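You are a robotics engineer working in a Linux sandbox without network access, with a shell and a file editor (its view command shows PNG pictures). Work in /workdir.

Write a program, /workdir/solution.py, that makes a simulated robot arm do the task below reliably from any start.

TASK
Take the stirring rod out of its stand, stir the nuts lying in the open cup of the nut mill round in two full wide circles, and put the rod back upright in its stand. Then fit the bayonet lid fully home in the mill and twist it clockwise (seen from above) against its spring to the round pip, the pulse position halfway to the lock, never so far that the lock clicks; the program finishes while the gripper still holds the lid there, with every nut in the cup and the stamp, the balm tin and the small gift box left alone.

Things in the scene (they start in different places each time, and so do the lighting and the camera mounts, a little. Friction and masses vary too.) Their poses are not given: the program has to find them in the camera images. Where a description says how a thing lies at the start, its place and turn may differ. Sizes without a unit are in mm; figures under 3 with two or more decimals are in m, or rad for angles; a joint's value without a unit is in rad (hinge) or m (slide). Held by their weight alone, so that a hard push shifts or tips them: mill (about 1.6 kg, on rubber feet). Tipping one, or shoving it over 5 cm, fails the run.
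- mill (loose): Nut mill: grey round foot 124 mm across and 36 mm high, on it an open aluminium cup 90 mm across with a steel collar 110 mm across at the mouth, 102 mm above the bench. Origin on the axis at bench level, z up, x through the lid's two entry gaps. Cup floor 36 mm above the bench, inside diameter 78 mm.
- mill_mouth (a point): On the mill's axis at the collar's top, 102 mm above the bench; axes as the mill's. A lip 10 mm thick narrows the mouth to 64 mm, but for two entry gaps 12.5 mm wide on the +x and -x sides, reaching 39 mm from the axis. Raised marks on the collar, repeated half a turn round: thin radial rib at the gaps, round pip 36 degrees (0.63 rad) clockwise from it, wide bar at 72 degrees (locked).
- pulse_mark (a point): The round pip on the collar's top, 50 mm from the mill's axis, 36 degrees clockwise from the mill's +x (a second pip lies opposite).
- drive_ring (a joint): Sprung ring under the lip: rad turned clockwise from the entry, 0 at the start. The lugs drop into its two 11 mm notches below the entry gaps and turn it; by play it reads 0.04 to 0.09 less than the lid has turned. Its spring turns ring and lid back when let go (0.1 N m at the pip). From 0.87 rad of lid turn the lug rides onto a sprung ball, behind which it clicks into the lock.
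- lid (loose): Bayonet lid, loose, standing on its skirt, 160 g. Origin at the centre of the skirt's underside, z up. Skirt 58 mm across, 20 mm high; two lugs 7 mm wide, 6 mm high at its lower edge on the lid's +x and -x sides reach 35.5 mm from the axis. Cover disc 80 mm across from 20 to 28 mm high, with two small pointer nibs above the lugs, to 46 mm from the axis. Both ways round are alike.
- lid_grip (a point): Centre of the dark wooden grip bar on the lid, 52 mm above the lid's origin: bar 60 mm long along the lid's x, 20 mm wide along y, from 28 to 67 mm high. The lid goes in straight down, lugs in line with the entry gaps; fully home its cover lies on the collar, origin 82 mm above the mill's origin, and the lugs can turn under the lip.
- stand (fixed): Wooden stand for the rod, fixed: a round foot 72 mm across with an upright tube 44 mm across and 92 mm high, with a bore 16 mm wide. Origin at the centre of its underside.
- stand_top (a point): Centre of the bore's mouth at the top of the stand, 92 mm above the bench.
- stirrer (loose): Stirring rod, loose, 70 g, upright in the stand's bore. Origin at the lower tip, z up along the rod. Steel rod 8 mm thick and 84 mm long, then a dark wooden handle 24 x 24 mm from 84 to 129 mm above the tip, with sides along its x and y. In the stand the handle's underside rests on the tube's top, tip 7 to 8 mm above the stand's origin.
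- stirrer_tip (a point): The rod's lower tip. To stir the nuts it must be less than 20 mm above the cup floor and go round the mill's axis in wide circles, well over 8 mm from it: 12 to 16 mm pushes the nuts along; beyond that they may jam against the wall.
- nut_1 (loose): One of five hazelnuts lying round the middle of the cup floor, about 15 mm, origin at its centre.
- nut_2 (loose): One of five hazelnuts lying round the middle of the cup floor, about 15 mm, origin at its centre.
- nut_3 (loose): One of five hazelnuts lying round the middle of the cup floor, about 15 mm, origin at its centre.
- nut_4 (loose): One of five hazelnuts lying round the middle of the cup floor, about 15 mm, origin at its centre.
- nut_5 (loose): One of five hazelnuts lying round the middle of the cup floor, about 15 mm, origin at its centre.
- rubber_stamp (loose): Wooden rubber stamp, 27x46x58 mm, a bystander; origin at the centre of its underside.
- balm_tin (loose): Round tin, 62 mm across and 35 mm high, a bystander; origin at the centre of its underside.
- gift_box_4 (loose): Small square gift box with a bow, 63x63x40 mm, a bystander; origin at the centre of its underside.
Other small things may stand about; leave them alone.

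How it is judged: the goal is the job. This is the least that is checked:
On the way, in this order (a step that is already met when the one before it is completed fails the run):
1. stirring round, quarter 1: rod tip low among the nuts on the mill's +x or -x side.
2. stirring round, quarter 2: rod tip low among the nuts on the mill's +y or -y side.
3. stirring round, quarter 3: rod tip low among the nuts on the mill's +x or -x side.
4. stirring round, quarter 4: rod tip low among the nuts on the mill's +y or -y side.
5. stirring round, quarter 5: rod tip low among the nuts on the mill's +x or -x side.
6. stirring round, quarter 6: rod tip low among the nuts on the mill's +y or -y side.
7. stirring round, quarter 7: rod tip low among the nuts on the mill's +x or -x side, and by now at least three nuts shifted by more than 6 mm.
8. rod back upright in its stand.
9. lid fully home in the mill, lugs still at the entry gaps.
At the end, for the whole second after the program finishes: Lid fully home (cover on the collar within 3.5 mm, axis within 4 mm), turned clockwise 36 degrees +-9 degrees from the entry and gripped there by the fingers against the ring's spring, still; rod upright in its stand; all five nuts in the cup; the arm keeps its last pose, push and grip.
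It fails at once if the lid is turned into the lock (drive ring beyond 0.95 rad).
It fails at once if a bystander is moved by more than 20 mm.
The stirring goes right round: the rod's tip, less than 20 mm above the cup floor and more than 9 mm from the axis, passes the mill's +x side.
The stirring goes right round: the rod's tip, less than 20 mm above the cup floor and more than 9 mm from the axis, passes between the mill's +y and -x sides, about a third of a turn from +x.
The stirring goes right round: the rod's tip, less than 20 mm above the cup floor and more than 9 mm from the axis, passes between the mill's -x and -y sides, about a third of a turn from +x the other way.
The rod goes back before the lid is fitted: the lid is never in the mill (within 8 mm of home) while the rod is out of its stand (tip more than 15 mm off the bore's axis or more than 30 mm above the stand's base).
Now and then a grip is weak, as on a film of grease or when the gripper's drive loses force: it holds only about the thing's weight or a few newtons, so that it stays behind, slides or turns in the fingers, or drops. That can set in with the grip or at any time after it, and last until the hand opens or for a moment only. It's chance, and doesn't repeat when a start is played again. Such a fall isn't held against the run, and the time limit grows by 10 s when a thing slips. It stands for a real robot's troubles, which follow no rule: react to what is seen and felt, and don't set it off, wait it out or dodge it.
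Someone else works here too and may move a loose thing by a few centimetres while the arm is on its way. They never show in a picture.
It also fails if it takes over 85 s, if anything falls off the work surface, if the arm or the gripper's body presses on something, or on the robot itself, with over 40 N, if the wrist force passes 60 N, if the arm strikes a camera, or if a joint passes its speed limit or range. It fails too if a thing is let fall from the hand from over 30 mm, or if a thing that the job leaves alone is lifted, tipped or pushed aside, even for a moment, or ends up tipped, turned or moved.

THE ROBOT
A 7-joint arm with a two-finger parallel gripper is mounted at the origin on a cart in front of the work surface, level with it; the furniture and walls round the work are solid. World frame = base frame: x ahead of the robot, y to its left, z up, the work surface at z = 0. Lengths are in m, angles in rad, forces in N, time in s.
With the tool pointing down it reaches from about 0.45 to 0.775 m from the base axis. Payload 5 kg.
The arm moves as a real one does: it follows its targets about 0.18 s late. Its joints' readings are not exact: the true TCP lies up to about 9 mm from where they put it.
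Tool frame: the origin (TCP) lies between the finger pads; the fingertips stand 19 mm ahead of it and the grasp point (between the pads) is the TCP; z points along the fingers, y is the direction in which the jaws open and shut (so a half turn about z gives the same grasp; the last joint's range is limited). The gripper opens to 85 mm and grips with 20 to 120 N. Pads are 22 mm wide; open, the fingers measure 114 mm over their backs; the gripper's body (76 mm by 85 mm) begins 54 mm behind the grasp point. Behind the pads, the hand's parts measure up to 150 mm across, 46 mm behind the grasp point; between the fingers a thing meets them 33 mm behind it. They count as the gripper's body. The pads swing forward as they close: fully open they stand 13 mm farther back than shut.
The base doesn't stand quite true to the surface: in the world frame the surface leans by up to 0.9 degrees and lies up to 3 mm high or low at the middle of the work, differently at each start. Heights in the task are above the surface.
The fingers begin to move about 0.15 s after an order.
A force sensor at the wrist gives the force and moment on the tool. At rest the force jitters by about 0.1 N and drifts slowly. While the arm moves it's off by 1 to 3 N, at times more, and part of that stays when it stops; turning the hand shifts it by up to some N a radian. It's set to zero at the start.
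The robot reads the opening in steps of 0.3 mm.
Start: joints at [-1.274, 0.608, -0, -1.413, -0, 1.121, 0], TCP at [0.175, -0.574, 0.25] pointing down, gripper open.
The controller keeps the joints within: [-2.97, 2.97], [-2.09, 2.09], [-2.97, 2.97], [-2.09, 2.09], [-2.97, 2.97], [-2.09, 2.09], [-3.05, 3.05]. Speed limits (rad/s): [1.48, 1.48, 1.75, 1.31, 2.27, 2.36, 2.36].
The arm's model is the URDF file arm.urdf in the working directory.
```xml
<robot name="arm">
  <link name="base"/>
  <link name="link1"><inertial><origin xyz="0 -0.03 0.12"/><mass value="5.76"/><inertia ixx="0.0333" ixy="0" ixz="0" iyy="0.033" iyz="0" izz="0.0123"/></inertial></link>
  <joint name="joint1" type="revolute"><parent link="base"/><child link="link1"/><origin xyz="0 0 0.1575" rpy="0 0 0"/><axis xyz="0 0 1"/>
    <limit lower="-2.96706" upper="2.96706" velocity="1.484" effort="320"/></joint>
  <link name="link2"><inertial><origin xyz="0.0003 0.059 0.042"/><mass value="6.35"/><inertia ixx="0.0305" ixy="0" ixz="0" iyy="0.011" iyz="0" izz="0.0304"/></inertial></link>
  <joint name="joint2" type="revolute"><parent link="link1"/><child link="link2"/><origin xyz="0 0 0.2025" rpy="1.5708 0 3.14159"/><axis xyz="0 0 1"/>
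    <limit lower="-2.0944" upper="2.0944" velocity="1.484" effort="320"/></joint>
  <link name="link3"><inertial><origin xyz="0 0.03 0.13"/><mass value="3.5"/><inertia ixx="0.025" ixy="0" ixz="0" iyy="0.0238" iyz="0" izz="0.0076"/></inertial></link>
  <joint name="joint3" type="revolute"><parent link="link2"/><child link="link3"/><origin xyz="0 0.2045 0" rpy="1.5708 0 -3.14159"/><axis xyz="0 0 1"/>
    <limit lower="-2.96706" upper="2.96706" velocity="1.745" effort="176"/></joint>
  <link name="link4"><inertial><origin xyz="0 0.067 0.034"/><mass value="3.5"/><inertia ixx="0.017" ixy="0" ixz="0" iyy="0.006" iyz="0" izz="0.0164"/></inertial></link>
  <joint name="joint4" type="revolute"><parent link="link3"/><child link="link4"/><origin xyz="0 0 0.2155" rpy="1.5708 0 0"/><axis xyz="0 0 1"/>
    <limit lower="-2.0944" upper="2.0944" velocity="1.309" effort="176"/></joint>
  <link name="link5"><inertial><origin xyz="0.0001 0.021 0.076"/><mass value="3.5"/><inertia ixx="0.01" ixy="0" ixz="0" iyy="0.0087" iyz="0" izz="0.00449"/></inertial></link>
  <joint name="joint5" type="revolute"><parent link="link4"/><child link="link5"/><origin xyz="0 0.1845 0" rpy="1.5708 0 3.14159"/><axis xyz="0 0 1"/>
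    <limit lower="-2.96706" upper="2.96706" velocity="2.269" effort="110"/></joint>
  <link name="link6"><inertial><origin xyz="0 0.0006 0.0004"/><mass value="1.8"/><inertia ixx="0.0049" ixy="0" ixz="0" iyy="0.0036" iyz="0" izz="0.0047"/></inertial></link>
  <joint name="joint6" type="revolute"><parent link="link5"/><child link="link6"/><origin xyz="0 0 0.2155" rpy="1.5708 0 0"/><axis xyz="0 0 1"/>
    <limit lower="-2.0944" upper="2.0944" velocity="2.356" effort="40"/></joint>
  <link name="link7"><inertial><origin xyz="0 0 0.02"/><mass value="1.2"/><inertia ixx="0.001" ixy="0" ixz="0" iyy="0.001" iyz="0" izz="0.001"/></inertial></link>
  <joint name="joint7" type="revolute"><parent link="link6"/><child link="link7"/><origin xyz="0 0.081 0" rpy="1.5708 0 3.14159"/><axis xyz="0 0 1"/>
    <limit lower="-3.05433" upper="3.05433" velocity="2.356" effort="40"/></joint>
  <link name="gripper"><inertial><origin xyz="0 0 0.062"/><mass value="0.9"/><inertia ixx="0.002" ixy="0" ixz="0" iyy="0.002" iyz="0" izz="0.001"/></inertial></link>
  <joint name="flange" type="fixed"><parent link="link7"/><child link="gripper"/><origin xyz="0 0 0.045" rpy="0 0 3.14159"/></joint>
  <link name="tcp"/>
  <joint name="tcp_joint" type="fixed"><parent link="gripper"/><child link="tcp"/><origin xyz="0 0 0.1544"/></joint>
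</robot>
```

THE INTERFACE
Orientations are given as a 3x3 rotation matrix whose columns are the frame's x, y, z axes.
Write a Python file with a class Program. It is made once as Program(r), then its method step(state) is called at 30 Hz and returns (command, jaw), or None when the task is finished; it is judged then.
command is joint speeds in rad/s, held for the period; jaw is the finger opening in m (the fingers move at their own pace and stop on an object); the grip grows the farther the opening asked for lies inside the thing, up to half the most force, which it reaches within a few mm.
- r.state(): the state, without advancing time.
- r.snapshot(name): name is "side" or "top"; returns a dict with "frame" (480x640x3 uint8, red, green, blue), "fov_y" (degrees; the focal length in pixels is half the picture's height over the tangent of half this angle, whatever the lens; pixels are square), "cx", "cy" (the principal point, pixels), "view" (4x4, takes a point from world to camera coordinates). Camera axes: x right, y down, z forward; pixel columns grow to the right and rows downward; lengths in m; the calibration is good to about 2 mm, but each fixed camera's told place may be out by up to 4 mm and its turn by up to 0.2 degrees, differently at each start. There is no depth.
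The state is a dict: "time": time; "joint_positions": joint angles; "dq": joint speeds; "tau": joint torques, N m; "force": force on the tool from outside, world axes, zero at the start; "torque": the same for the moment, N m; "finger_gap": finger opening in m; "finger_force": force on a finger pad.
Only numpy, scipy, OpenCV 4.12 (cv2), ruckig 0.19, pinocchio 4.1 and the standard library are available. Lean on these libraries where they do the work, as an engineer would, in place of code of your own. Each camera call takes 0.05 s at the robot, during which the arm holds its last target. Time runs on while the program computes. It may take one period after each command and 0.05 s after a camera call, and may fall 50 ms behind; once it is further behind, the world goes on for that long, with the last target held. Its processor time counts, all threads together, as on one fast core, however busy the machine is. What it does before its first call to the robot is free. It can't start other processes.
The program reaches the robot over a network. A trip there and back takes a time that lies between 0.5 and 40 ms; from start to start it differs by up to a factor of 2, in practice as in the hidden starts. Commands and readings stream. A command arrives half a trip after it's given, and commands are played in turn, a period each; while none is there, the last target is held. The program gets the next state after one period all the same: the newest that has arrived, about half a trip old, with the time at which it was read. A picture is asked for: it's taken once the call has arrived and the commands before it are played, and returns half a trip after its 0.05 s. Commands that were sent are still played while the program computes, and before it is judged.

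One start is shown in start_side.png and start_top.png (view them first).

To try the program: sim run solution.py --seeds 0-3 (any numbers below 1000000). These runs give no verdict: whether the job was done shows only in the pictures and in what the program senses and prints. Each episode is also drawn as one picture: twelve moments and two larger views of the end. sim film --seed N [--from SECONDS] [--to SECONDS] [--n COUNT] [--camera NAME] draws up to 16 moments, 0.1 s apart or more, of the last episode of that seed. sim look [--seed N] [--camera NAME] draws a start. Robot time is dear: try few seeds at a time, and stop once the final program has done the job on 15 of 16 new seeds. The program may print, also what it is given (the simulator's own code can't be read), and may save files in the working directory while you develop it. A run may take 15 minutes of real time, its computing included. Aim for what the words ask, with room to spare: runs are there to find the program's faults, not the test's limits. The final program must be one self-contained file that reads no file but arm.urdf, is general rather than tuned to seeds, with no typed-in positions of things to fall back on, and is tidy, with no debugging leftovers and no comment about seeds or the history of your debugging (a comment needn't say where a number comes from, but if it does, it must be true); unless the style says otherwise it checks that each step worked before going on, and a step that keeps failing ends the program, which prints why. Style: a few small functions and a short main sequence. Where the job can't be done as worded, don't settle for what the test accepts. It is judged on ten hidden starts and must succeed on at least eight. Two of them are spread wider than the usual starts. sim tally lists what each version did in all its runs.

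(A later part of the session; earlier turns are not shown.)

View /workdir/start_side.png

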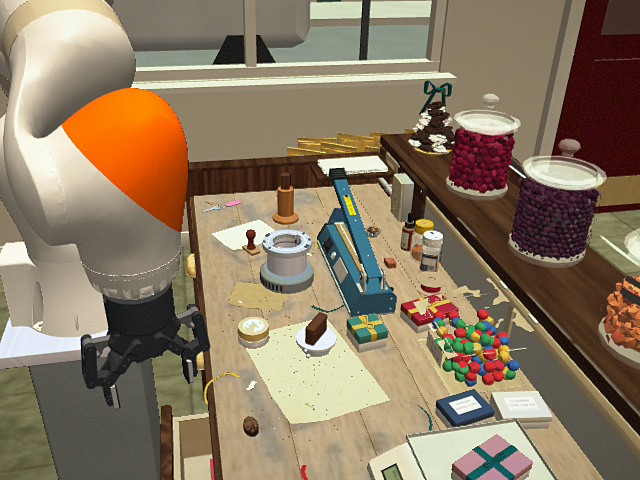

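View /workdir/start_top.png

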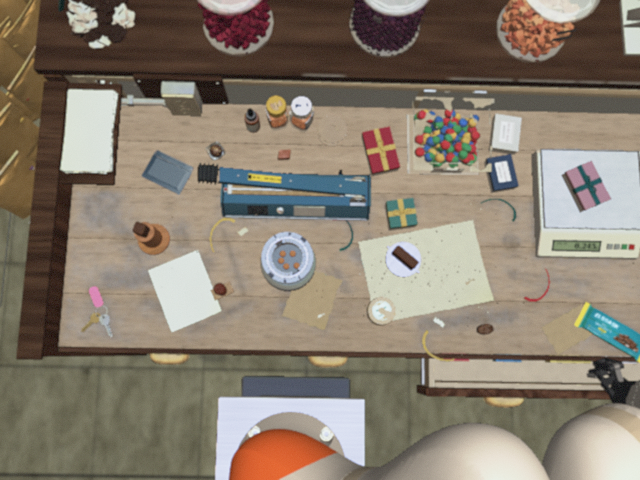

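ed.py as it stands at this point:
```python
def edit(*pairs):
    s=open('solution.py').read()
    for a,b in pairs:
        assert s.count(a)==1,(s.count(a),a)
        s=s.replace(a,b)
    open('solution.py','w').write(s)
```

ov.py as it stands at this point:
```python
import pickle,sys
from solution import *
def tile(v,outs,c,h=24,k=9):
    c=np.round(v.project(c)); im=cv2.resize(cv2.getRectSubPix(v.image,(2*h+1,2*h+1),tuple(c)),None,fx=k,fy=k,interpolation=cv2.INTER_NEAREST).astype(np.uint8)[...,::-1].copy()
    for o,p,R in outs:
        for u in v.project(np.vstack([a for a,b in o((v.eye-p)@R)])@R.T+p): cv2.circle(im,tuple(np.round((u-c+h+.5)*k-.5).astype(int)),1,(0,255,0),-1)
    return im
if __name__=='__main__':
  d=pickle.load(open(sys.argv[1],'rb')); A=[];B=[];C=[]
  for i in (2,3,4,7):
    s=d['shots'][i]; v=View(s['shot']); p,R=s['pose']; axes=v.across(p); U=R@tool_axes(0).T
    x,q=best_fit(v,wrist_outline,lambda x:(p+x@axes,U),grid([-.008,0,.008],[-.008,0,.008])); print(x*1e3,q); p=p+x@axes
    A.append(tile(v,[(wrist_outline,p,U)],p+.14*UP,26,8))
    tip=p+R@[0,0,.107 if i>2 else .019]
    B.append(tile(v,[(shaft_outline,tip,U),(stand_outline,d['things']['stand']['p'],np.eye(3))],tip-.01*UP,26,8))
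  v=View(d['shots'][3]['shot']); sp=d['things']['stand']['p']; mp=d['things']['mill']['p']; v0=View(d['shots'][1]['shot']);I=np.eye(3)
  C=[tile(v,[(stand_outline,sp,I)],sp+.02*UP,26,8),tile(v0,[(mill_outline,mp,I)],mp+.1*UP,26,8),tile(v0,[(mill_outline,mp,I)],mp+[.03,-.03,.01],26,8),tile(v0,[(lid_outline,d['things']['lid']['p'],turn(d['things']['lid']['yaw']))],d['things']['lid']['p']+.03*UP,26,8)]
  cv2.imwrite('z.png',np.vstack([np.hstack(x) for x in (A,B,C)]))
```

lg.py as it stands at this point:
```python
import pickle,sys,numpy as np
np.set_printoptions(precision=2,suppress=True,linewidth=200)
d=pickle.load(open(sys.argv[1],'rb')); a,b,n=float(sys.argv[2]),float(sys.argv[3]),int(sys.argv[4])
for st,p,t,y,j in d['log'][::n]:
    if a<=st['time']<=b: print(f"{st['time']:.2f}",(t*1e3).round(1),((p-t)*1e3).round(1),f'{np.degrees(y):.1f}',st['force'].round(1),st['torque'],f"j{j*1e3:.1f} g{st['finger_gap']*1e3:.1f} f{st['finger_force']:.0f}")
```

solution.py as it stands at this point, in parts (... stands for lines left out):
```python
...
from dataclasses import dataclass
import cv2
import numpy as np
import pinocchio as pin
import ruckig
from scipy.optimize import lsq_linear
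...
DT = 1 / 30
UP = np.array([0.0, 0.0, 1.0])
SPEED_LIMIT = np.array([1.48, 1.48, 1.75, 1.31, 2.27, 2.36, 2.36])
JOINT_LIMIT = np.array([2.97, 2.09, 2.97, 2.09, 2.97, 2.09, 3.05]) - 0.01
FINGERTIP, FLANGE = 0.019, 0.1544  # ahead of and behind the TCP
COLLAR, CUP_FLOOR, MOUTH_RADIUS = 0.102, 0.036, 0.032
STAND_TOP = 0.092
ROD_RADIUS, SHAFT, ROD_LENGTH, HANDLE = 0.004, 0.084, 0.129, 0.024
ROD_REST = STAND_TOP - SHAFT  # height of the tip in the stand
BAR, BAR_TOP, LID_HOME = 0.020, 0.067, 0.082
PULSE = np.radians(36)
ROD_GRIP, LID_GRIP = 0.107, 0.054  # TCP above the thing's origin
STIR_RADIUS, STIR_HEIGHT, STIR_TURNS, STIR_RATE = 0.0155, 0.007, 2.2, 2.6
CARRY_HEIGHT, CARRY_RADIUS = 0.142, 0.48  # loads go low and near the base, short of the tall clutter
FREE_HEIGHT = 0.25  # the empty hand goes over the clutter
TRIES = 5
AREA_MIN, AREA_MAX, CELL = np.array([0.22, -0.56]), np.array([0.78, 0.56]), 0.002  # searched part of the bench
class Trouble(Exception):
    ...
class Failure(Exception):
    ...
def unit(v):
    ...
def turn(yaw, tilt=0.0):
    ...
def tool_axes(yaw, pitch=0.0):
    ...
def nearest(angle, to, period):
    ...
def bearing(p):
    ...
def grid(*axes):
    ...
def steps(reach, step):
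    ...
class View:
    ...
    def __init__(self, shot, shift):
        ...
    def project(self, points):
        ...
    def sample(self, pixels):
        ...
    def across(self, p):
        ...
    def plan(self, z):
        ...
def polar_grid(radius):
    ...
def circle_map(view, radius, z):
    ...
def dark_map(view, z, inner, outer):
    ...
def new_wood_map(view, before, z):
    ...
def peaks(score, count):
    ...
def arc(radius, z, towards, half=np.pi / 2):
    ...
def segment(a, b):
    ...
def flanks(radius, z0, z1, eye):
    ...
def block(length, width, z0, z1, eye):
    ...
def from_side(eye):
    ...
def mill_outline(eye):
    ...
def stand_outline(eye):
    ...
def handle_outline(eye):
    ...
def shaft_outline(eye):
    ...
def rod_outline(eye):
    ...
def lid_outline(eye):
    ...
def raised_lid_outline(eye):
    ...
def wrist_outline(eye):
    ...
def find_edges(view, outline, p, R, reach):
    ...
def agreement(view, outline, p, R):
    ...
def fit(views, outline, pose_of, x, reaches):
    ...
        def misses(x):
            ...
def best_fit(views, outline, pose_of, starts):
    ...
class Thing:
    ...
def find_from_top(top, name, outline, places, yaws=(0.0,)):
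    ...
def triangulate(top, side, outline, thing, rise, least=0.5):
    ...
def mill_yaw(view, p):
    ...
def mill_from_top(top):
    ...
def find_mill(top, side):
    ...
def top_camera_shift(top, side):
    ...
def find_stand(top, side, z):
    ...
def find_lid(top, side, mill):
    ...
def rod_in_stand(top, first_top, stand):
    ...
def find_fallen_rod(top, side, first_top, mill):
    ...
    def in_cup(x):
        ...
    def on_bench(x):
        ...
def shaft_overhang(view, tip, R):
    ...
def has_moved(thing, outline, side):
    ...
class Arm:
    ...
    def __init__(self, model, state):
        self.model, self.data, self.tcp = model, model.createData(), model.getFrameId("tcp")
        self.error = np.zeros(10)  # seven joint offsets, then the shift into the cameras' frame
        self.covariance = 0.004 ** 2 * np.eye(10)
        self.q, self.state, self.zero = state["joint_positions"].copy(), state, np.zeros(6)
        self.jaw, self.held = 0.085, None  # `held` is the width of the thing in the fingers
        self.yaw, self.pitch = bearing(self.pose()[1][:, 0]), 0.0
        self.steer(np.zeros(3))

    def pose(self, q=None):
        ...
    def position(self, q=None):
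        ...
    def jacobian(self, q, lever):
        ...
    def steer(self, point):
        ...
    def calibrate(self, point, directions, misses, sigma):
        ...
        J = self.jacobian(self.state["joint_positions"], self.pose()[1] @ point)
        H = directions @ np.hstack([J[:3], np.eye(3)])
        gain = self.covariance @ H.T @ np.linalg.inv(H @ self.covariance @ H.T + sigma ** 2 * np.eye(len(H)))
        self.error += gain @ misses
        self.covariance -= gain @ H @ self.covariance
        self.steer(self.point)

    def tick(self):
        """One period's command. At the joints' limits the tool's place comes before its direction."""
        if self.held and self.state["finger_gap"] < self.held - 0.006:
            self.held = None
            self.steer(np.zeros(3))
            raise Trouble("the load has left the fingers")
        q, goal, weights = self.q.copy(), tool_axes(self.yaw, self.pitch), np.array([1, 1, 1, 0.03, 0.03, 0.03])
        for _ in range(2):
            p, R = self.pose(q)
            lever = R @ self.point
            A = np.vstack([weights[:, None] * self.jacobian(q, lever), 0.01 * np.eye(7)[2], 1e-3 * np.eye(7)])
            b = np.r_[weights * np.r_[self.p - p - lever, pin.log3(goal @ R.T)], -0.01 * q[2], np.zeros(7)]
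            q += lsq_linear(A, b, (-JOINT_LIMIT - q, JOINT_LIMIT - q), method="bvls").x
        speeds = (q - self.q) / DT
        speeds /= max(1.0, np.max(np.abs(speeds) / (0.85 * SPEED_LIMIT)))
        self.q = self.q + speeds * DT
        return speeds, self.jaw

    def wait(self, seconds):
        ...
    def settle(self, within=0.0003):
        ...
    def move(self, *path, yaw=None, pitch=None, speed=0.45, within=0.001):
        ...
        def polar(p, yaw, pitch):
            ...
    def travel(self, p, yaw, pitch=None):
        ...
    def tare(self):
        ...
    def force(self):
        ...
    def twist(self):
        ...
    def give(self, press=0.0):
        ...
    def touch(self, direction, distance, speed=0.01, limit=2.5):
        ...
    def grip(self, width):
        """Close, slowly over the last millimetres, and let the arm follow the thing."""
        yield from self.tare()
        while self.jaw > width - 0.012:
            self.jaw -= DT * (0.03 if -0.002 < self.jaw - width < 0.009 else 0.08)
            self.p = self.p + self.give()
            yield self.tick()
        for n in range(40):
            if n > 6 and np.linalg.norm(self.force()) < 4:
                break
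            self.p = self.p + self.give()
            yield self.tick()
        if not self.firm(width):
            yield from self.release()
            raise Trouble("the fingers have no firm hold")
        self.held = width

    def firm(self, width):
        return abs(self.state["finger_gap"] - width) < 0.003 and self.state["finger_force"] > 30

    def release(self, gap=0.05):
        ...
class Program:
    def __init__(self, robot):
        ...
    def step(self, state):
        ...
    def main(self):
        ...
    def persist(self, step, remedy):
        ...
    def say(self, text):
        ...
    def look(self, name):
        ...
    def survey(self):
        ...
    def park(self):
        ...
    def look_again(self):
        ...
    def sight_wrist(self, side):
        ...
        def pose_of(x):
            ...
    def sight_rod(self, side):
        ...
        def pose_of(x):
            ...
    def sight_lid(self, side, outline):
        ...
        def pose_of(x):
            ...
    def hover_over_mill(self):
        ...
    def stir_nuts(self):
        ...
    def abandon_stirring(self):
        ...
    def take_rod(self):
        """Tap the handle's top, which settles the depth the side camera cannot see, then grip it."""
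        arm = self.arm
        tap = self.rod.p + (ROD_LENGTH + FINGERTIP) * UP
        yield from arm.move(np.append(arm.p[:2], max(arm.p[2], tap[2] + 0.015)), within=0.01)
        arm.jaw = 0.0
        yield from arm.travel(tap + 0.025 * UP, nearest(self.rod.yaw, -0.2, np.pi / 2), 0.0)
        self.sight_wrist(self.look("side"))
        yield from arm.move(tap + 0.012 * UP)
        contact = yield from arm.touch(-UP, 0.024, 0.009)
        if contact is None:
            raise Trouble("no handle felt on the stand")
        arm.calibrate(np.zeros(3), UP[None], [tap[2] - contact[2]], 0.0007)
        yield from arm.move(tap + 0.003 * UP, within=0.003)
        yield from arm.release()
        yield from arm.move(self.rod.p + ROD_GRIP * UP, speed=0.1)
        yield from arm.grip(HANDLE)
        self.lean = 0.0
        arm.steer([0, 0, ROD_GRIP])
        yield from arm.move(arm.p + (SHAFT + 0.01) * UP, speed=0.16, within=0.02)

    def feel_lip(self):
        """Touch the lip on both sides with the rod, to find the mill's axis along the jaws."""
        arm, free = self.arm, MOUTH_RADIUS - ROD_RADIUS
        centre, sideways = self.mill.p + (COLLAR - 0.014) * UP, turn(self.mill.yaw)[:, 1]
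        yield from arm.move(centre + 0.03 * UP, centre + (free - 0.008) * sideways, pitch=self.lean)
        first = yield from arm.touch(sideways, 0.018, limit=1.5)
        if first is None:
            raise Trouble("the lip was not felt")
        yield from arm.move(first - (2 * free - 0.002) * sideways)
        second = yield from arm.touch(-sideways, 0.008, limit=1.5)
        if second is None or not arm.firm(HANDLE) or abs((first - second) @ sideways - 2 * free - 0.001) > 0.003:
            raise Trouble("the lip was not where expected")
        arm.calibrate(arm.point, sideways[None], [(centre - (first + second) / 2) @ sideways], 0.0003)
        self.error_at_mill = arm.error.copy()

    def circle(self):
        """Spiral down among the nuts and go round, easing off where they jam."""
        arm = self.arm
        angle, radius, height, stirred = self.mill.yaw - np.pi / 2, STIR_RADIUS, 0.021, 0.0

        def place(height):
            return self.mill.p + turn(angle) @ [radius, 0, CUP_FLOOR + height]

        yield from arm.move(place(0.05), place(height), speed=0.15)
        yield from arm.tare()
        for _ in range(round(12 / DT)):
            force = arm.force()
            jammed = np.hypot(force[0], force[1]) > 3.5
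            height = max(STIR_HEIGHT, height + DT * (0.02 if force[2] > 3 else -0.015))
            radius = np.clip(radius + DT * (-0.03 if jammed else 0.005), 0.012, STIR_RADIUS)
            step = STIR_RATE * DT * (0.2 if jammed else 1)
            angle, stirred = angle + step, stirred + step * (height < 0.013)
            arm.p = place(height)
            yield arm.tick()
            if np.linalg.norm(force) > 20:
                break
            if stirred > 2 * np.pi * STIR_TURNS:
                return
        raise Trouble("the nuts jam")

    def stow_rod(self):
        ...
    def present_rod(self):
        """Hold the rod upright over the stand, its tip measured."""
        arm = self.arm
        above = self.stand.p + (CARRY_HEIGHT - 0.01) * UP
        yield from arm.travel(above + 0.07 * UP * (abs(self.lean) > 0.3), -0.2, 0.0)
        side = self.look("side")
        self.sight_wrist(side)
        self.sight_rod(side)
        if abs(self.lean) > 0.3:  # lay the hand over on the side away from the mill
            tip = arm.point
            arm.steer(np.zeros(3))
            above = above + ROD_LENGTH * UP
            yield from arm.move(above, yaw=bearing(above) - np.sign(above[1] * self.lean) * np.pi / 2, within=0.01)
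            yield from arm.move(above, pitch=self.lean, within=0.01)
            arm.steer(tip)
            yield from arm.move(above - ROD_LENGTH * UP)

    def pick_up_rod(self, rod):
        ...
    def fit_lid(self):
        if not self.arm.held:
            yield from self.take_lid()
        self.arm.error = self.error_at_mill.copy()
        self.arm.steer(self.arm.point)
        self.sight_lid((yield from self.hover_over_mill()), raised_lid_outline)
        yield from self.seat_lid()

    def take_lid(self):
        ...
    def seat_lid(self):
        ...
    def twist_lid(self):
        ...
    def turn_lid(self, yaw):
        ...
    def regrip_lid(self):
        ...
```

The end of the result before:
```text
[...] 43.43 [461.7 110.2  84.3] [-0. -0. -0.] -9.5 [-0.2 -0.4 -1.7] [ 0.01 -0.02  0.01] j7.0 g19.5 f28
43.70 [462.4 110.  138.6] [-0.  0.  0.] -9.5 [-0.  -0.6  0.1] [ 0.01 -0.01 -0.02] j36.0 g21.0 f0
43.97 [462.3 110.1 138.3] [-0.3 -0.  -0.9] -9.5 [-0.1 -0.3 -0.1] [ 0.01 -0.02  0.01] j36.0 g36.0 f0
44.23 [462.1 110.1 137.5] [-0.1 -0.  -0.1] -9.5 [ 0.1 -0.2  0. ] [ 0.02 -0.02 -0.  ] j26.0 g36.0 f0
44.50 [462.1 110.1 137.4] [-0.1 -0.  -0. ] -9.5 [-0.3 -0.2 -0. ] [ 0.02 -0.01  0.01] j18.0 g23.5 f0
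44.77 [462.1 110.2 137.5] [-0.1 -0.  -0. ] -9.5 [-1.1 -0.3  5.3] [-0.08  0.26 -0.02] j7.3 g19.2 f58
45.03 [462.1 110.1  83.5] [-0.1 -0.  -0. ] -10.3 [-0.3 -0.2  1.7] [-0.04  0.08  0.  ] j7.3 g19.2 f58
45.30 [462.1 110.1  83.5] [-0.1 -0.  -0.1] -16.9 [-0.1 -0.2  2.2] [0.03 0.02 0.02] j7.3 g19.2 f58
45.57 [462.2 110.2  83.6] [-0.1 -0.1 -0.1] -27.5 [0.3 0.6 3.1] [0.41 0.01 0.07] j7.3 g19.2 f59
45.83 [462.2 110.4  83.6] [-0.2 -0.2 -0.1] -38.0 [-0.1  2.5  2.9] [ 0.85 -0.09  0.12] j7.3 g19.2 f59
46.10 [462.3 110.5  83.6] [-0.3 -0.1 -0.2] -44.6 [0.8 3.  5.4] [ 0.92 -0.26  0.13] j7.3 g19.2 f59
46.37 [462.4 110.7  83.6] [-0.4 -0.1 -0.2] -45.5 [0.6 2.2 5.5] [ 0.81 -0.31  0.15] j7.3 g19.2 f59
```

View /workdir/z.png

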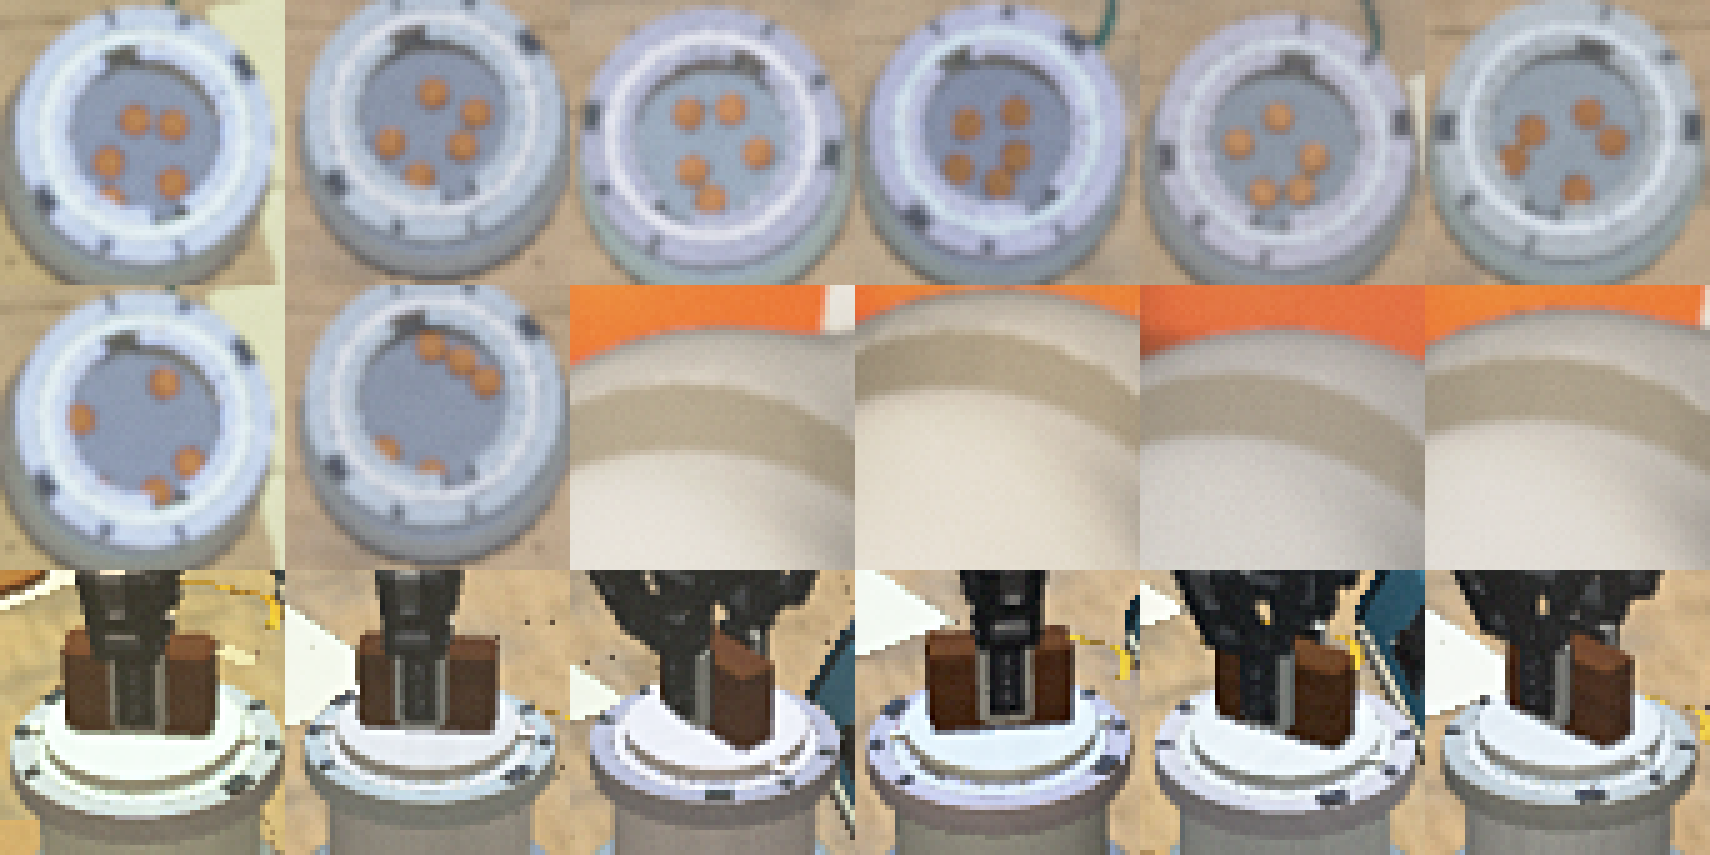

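```bash
cd /workdir; python - <<'E'
from ed import edit
edit(
('''            height = max(STIR_HEIGHT, height + DT * (0.02 if force[2] > 3 else -0.015))
''','''            if force[2] > 3:  # on top of a nut
                height = arm.position()[2] - place(0)[2] + 0.001
            height = max(STIR_HEIGHT, height - 0.011 * DT)
'''),
('np.linalg.norm(force) > 20:','np.linalg.norm(force) > 35:'),
('STIR_RADIUS, 0.021, 0.0','STIR_RADIUS, 0.020, 0.0'),
('self.state["finger_force"] > 30','self.state["finger_force"] > 45'),
('if n > 6 and np.linalg.norm(self.force()) < 4:','if n > 4 and self.firm(width) and np.linalg.norm(self.force()) < 4:'),
('''        self.arm.error = self.error_at_mill.copy()
        self.arm.steer(self.arm.point)
''','''        self.arm.recall("mill")
'''),
('''        self.error_at_mill = arm.error.copy()
''','''        arm.remember("mill")
'''),
('''[tap[2] - contact[2]], 0.0007)
''','''[tap[2] - contact[2]], 0.0007)
        arm.remember("stand")
'''),
('''        above = self.stand.p + (CARRY_HEIGHT - 0.01) * UP
''','''        above = self.stand.p + (CARRY_HEIGHT - 0.01) * UP
        arm.recall("stand")
'''),
('''        self.covariance = 0.004 ** 2 * np.eye(10)
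''','''        self.covariance, self.error_at = 0.004 ** 2 * np.eye(10), {}
'''),
('''    def tick(self):''','''    def remember(self, place):
        """Keep the error as just felt at a place, for the next visit."""
        self.error_at[place] = self.error.copy()

    def recall(self, place):
        self.error = self.error_at.get(place, self.error).copy()
        self.steer(self.point)

    def tick(self):'''),
)
E
cat > drop.py <<'E'

_P3 = Program
class Program(_P3):
    _t0 = None
    def step(s, st):
        out = super().step(st)
        a = s.arm
        if s._t0 is None and a.held:
            p = a.position(); dm = np.linalg.norm((p - s.mill.p)[:2]); z = p[2] - s.mill.p[2]
            rod = a.held == HANDLE
            if dict(A=rod and z > .13 and dm < .17, B=rod and dm < .03 and z < .046, C=rod and z > .025 and dm > .1,
                    D=not rod and z > .13 and dm < .2, E=not rod and dm < .01 and z < .13,
                    F=rod and dm < .03 and .1 < z < .125 and st['time'] > 20)[MODE]:
                s._t0 = st['time']; print('DROP', s._t0)
        if out is not None and s._t0 is not None and st['time'] - s._t0 < (.7 if MODE == 'B' else .35):
            return out[0], 0.03
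        return out
E
mk(){ (cat solution.py hook.py; echo "MODE='$1'"; cat drop.py) > dev$1.py; }; for m in A B C D E F; do mk $m; done
sim run devA.py --seeds 12; sim run devB.py --seeds 13;  sim run devD.py --seeds 14
```

```text
seed 12: ran (79.28 s, 1.16 s of it while the program computed)
  peaks (forces smoothed over 0.04 s; joint_speed as a share of its limit): {'wrist_N': 51.94, 'joint_speed': 0.61}
  printed:
       [0.0] lid [-2.5 -2.2] q0.88
       [2.3] W [-3.5  3.2] q0.88
       [4.0] hit 5.3 | MISS -6.7
    DROP 8.9667
       [9.1] FORCE 0 gap 24.7
      9.6 s  stir_nuts: the load has left the fingers
       [11.8] rod [  55.5  -38.4 2448.3  791.8] q0.49
       [15.1] W [-2.7  1.3] q0.77
       [19.5] hit 38.7
     22.5 s  stow_rod: the fingers have no firm hold
       [26.5] rod [  50.5  -31.2 2494.9  697.9] q0.49
       [29.4] W [-0.5  0.3] q0.91
       [33.8] free
     36.4 s  stow_rod: the fingers have no firm hold
       [40.4] rod [  55.2  -35.8 2471.4  778.9] q0.48
       [43.4] W [0.2 0.2] q0.76
       [47.8] free
     50.3 s  stow_rod: the fingers have no firm hold
       [54.4] rod [  37.1  -21.  2488.9  541.8] q0.49
       [57.1] W [-0.1  0.2] q0.88
       [61.5] free
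     64.1 s  stow_rod: the fingers have no firm hold
       [68.1] rod [  37.   -21.2 2484.6  541.8] q0.50
       [70.9] W [ 0. -0.] q0.85
       [75.3] free
     77.9 s  stow_rod: the fingers have no firm hold
     77.9 s  stopping: stow_rod: the fingers have no firm hold (tried 5 times)
    file runs/r-488.pk
       end F [-0.0272  0.0894  0.047 ] Mz 0.0013896686795083783 rel [ -9.1573  14.3196 134.8147] mill [ 0.443  0.018 -0.   ] -0.6379227959210292 stand [ 0.3238 -0.3792 -0.0004] lid [ 0.4784  0.3978 -0.0021]
seed 12 drawn, picture: /workdir/pics/film_31_12.png
1 run
seed 13: stopped at 34.82 s: the force at the wrist passed 60 N (34.82 s, 0.78 s of it while the program computed)
  peaks (forces smoothed over 0.04 s; joint_speed as a share of its limit): {'wrist_N': 63.21, 'joint_speed': 0.69}; upsets: ['lid was moved 32 mm at 1.6 s']
  printed:
       [0.0] lid [-0.4 -1.2] q0.81
       [4.1] W [-5.4 -0.4] q0.87
       [6.2] hit 9.9 | MISS -2.1
       [12.8] W [0.1 1.4] q0.81 | shaft [-2.8 24.9] q0.86 | over 0.5
       [15.1] hit 8.2
       [16.7] hit 3.5 | MISS 0.5
    DROP 18.725
       [18.9] FORCE 0 gap 24.7
     19.7 s  stir_nuts: the load has left the fingers
       [22.2] rod [ 458.2 -331.2 3807.4] q0.48
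       [25.2] W [-0.2  0.9] q0.85
     27.2 s  stow_rod: the fingers cannot get round the fallen rod
       [27.2] hit 9.0
       [30.9] rod [ 381.6 -100.5 3240.5] q0.52
       [34.5] W [-0.9  1. ] q0.86
seed 13 drawn, picture: /workdir/pics/film_32_13.png
1 run
seed 14: ran (60.89 s, 0.57 s of it while the program computed)
  peaks (forces smoothed over 0.04 s; joint_speed as a share of its limit): {'wrist_N': 25.96, 'joint_speed': 0.72}
  printed:
       [0.0] lid [-0.   2.3] q0.72
       [4.2] W [-7.6 -3.7] q0.96
       [6.2] hit 8.6 | MISS -3.4
       [11.9] W [0.8 1.4] q0.85 | shaft [ 0.1 -4.2] q0.98 | over 1.0
       [14.1] hit 8.6
       [15.7] hit 3.3 | MISS 0.0
       [24.1] shaft [ 0.5 10.2] q0.95 | over 0.0
       [26.1] W [0.2 0.7] q0.95 | shaft [  1. -13.] q0.79 | over 0.0
       [28.1] free
       [30.4] hit 5.6
       [34.4] W [1.2 1.9] q0.88
       [36.7] free
    DROP 39.7583
       [39.9] FORCE 0 gap 20.7
     40.4 s  fit_lid: the load has left the fingers
       [43.1] lid [0.1 1.4] q0.88
       [46.6] W [0.  0.9] q0.81
       [48.9] free
       [54.1] W [-0.8  0.6] q0.81 | raised_lid [-3.2 53.9 -6.9] q0.71
       [57.6] hit 22.6
       [57.7] lid [-4.1 54.3  7.6] q0.73
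     59.5 s  done: holding the lid at the pulse mark
    file runs/r-133.pk
       end F [-0.5345  2.6458  1.9737] Mz 0.10941352410551483 rel [-0.8298  0.1    83.0044] mill [ 0.436   0.0015 -0.0065] 0.5993757370048423 stand [ 0.378   0.332  -0.0085] lid [ 0.508  -0.1566 -0.0051]
seed 14 drawn, picture: /workdir/pics/film_33_14.png
1 run
```

```bash
cd /workdir; cp runs/r-488.pk runs/A12.pk; cat > t10.py <<'E'
from ov import *
d=pickle.load(open(sys.argv[1],'rb')); m=d['things']['mill']['p']; S=d['shots']; T=[]
for i,s in enumerate(S):
    if s['name']=='top' and i<len(S)-1: T.append(np.vstack([tile(View(x['shot'],0.),[],m+.08*UP,45,4) for x in S[i:i+2]]))
cv2.imwrite('z.png',np.hstack(T[:5]))
E
python t10.py runs/A12.pk; python lg.py runs/A12.pk 19 22.6 4; sim film --seed 13 --from 18.5 --to 34.8 --n 12
```

View /workdir/z.png

View /workdir/pics/film_32_13.png

```text
19.12 [439.   31.9 121.9] [-0.  -0.  -2.5] -39.7 [-0.4  0.1  0.5] [ 0.02 -0.03  0.01] j50.0 g50.0 f0
19.26 [439.   32.  120.3] [-0.1 -0.  -2.5] -39.7 [-0.2  0.2  0.2] [ 0.   -0.02  0.01] j50.0 g50.0 f0
19.39 [439.   31.9 118.7] [0. 0. 1.] -39.7 [-0.2  0.   3.3] [ 0.11 -0.07  0.  ] j50.0 g50.0 f1
19.52 [439.   31.9 118.7] [-0. -0.  1.] -39.7 [-1.7  0.   3.2] [0.06 0.22 0.05] j50.0 g50.0 f2
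19.66 [439.   31.9 119.5] [-0.   0.   3.4] -39.7 [-0.5  0.1  0.4] [ 0.02 -0.02  0.01] j50.0 g50.0 f0
19.79 [439.   31.9 121.4] [-0.   0.   2.3] -39.7 [-0.1 -0.5  0.2] [ 0.   -0.02  0.  ] j50.0 g50.0 f0
19.93 [439.   31.9 123.1] [-0.   0.   0.6] -39.7 [-0.6  0.3  0.2] [ 0.03 -0.01  0.01] j50.0 g50.0 f0
20.06 [439.   31.9 123.5] [-0.  -0.   0.1] -39.7 [-0.4  0.3  0.2] [ 0.01 -0.03  0.01] j44.7 g50.0 f0
20.19 [439.   31.9 123.6] [-0. -0.  0.] -39.7 [-0.3  0.2  0.1] [ 0.01 -0.02  0.03] j34.0 g48.5 f0
20.32 [439.   31.8 123.7] [-0.   0.1  0. ] -39.7 [-0.4  0.3 -0.1] [ 0.02 -0.04  0.03] j28.3 g38.1 f0
20.46 [439.   31.9 123.7] [ 0.  0. -0.] -39.7 [-0.4  0.1  0.1] [-0.   -0.02  0.  ] j24.3 g29.6 f0
20.59 [439.   31.8 123.7] [0. 0. 0.] -39.7 [-0.3  0.1  0.1] [ 0.01 -0.03  0.01] j18.7 g25.6 f0
20.73 [439.   31.9 123.7] [-0.  0. -0.] -39.7 [-0.3  0.2  0.1] [ 0.   -0.03  0.01] j10.7 g21.7 f0
20.86 [439.   31.9 123.7] [-0.  0. -0.] -39.7 [-0.4  0.2  0.1] [ 0.01 -0.02  0.01] j10.7 g12.2 f0
20.99 [439.1  31.9 123.7] [-0.1  0.  -0. ] -39.7 [-0.4  0.2  0.1] [ 0.   -0.02  0.01] j10.7 g10.7 f0
21.12 [439.   31.9 123.7] [-0.  0.  0.] -39.7 [-0.4  0.1  0.1] [ 0.02 -0.02  0.  ] j10.7 g10.7 f0
21.26 [439.   31.9 123.7] [-0.  0. -0.] -39.7 [-0.3  0.3  0.1] [ 0.01 -0.04  0.02] j10.7 g10.7 f0
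21.39 [439.   31.9 123.7] [-0. -0. -0.] -39.7 [-0.3  0.3 -0. ] [-0.   -0.02  0.02] j10.7 g10.7 f0
21.52 [439.   31.9 123.7] [-0.  0. -0.] -39.7 [-0.4  0.1  0.1] [ 0.   -0.    0.01] j10.7 g10.7 f0
21.66 [439.   31.9 123.7] [-0.  0. -0.] -39.7 [-0.5  0.2  0.1] [-0.   -0.03  0.01] j10.7 g10.7 f0
21.79 [439.   31.9 123.7] [-0. -0. -0.] -39.7 [-0.4  0.2 -0. ] [ 0.01 -0.03  0.01] j10.7 g10.7 f0
21.93 [439.   31.9 123.6] [ 0. -0.  0.] -39.7 [-0.2  0.4  0. ] [ 0.01 -0.02  0.02] j10.7 g10.7 f0
22.06 [439.   31.9 123.7] [-0.  0. -0.] -39.7 [-0.5  0.4 -0. ] [ 0.   -0.01  0.01] j50.0 g10.7 f0
22.19 [439.   31.9 123.7] [-0. -0.  0.] -39.7 [-0.5  0.2 -0. ] [ 0.01 -0.01  0.02] j50.0 g10.7 f0
22.32 [439.   31.9 123.7] [0. 0. 0.] -39.7 [-0.5  0.2  0.3] [ 0.02 -0.03  0.02] j50.0 g26.5 f0
22.46 [439.   31.9 123.7] [-0.  0.  0.] -39.7 [-0.2  0.1  0.1] [ 0.01 -0.02  0.02] j50.0 g46.4 f0
22.59 [439.   31.9 123.8] [-0.  0.  6.] -39.7 [-0.3 -0.  -0.2] [ 0.01 -0.02  0.02] j50.0 g50.0 f0
picture: /workdir/pics/part_0_13.png
```

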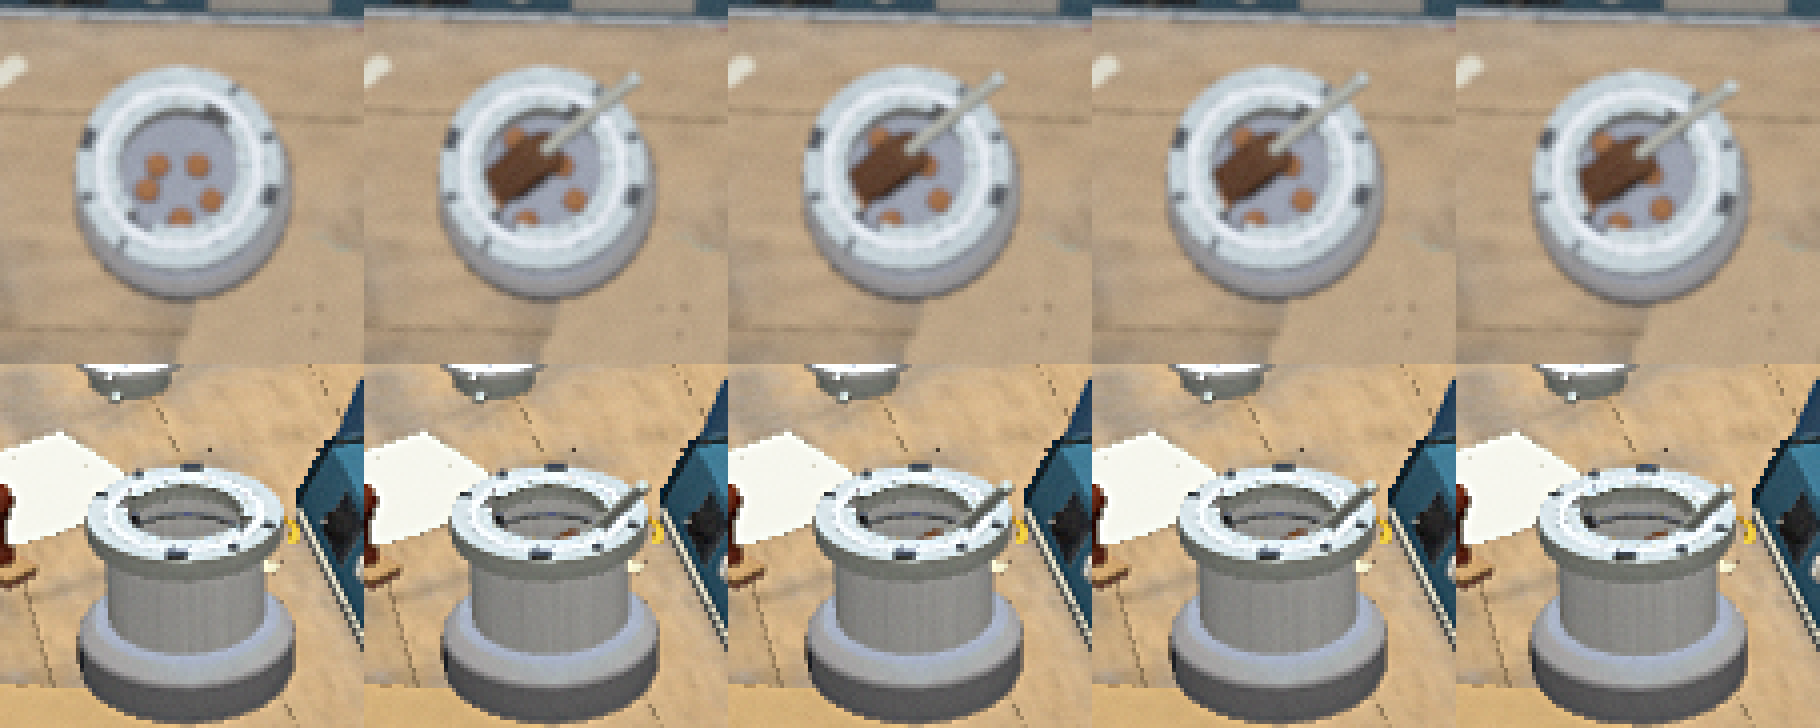

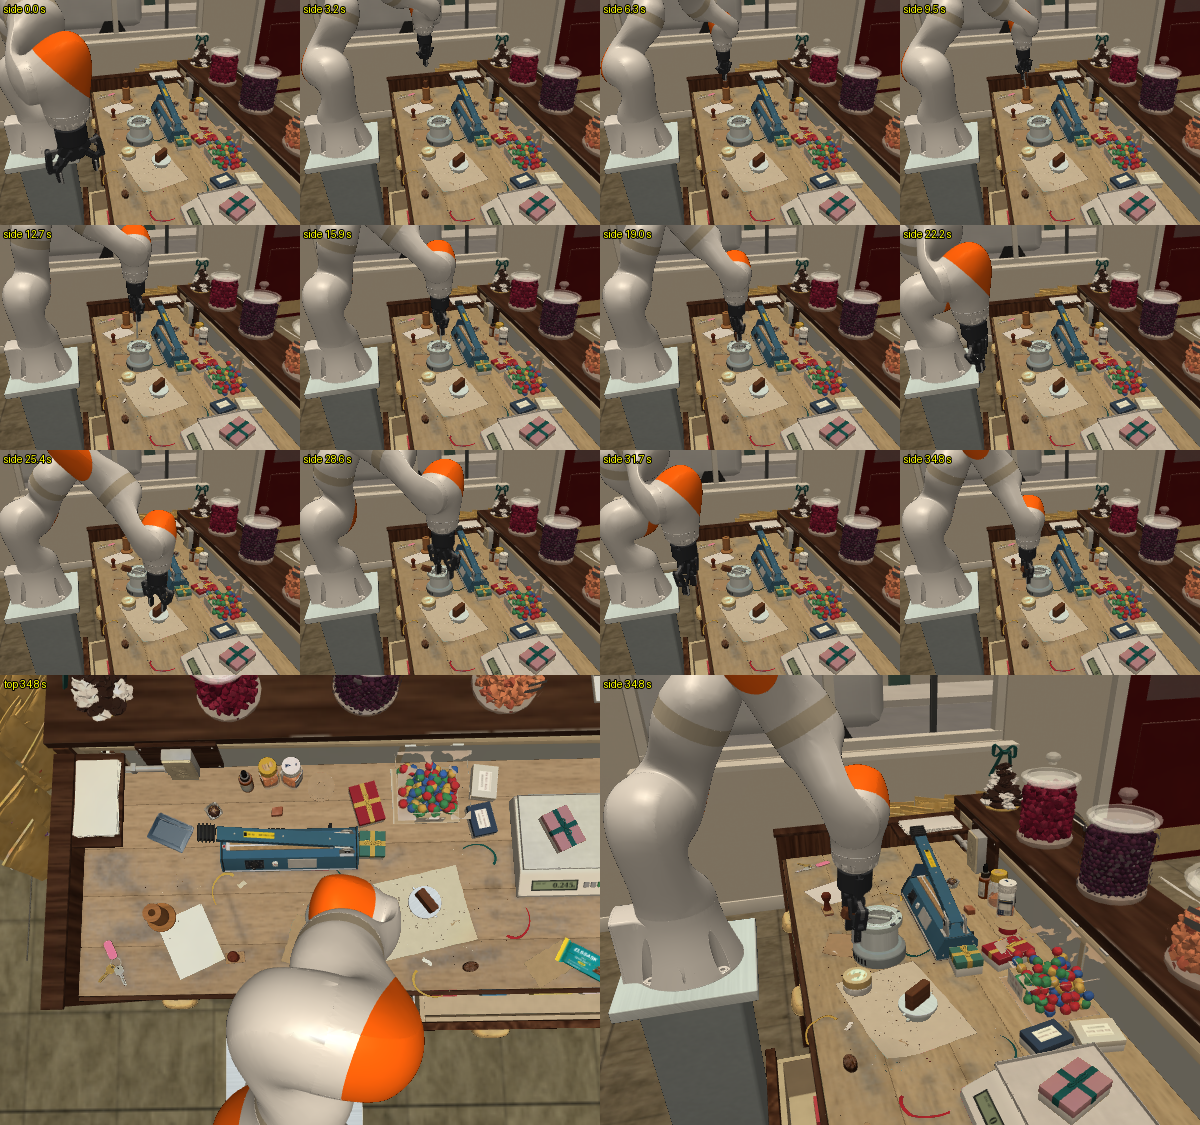

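```bash
cd /workdir; cat >> drop.py <<'E'
if globals().get('STOP'):
    def find_fallen_rod(*a): raise Failure('sample')
E
sed -i 's/A=rod and z > .13 and dm < .17/A=rod and z > .13 and dm < .25/' drop.py
mk(){ (cat solution.py hook.py; echo "MODE='$1'; STOP=$2"; cat drop.py) > dev$1.py; }; for m in A B F; do mk $m 1; done
r(){ f=$(sim run dev$1.py --seeds $2 | awk '/file/{print $2}'); cp $f runs/$1$2.pk; }; r B 13; r B 0; r F 3; r A 13; r A 0; r A 2
cat > t10.py <<'E'
from ov import *
T=[]
for f in sys.argv[1:]:
    d=pickle.load(open(f'runs/{f}.pk','rb')); m=d['things']['mill']['p']; S=d['shots']
    h,k=(45,3) if f[0]!='A' else (136,1)
    T.append(np.vstack([tile(View(x['shot'],0.),[],m+.08*UP,h,k) for x in S[-2:]]))
cv2.imwrite('z.png',np.hstack(T))
E
python t10.py B13 B0 F3 A13 A0 A2
```

View /workdir/z.png

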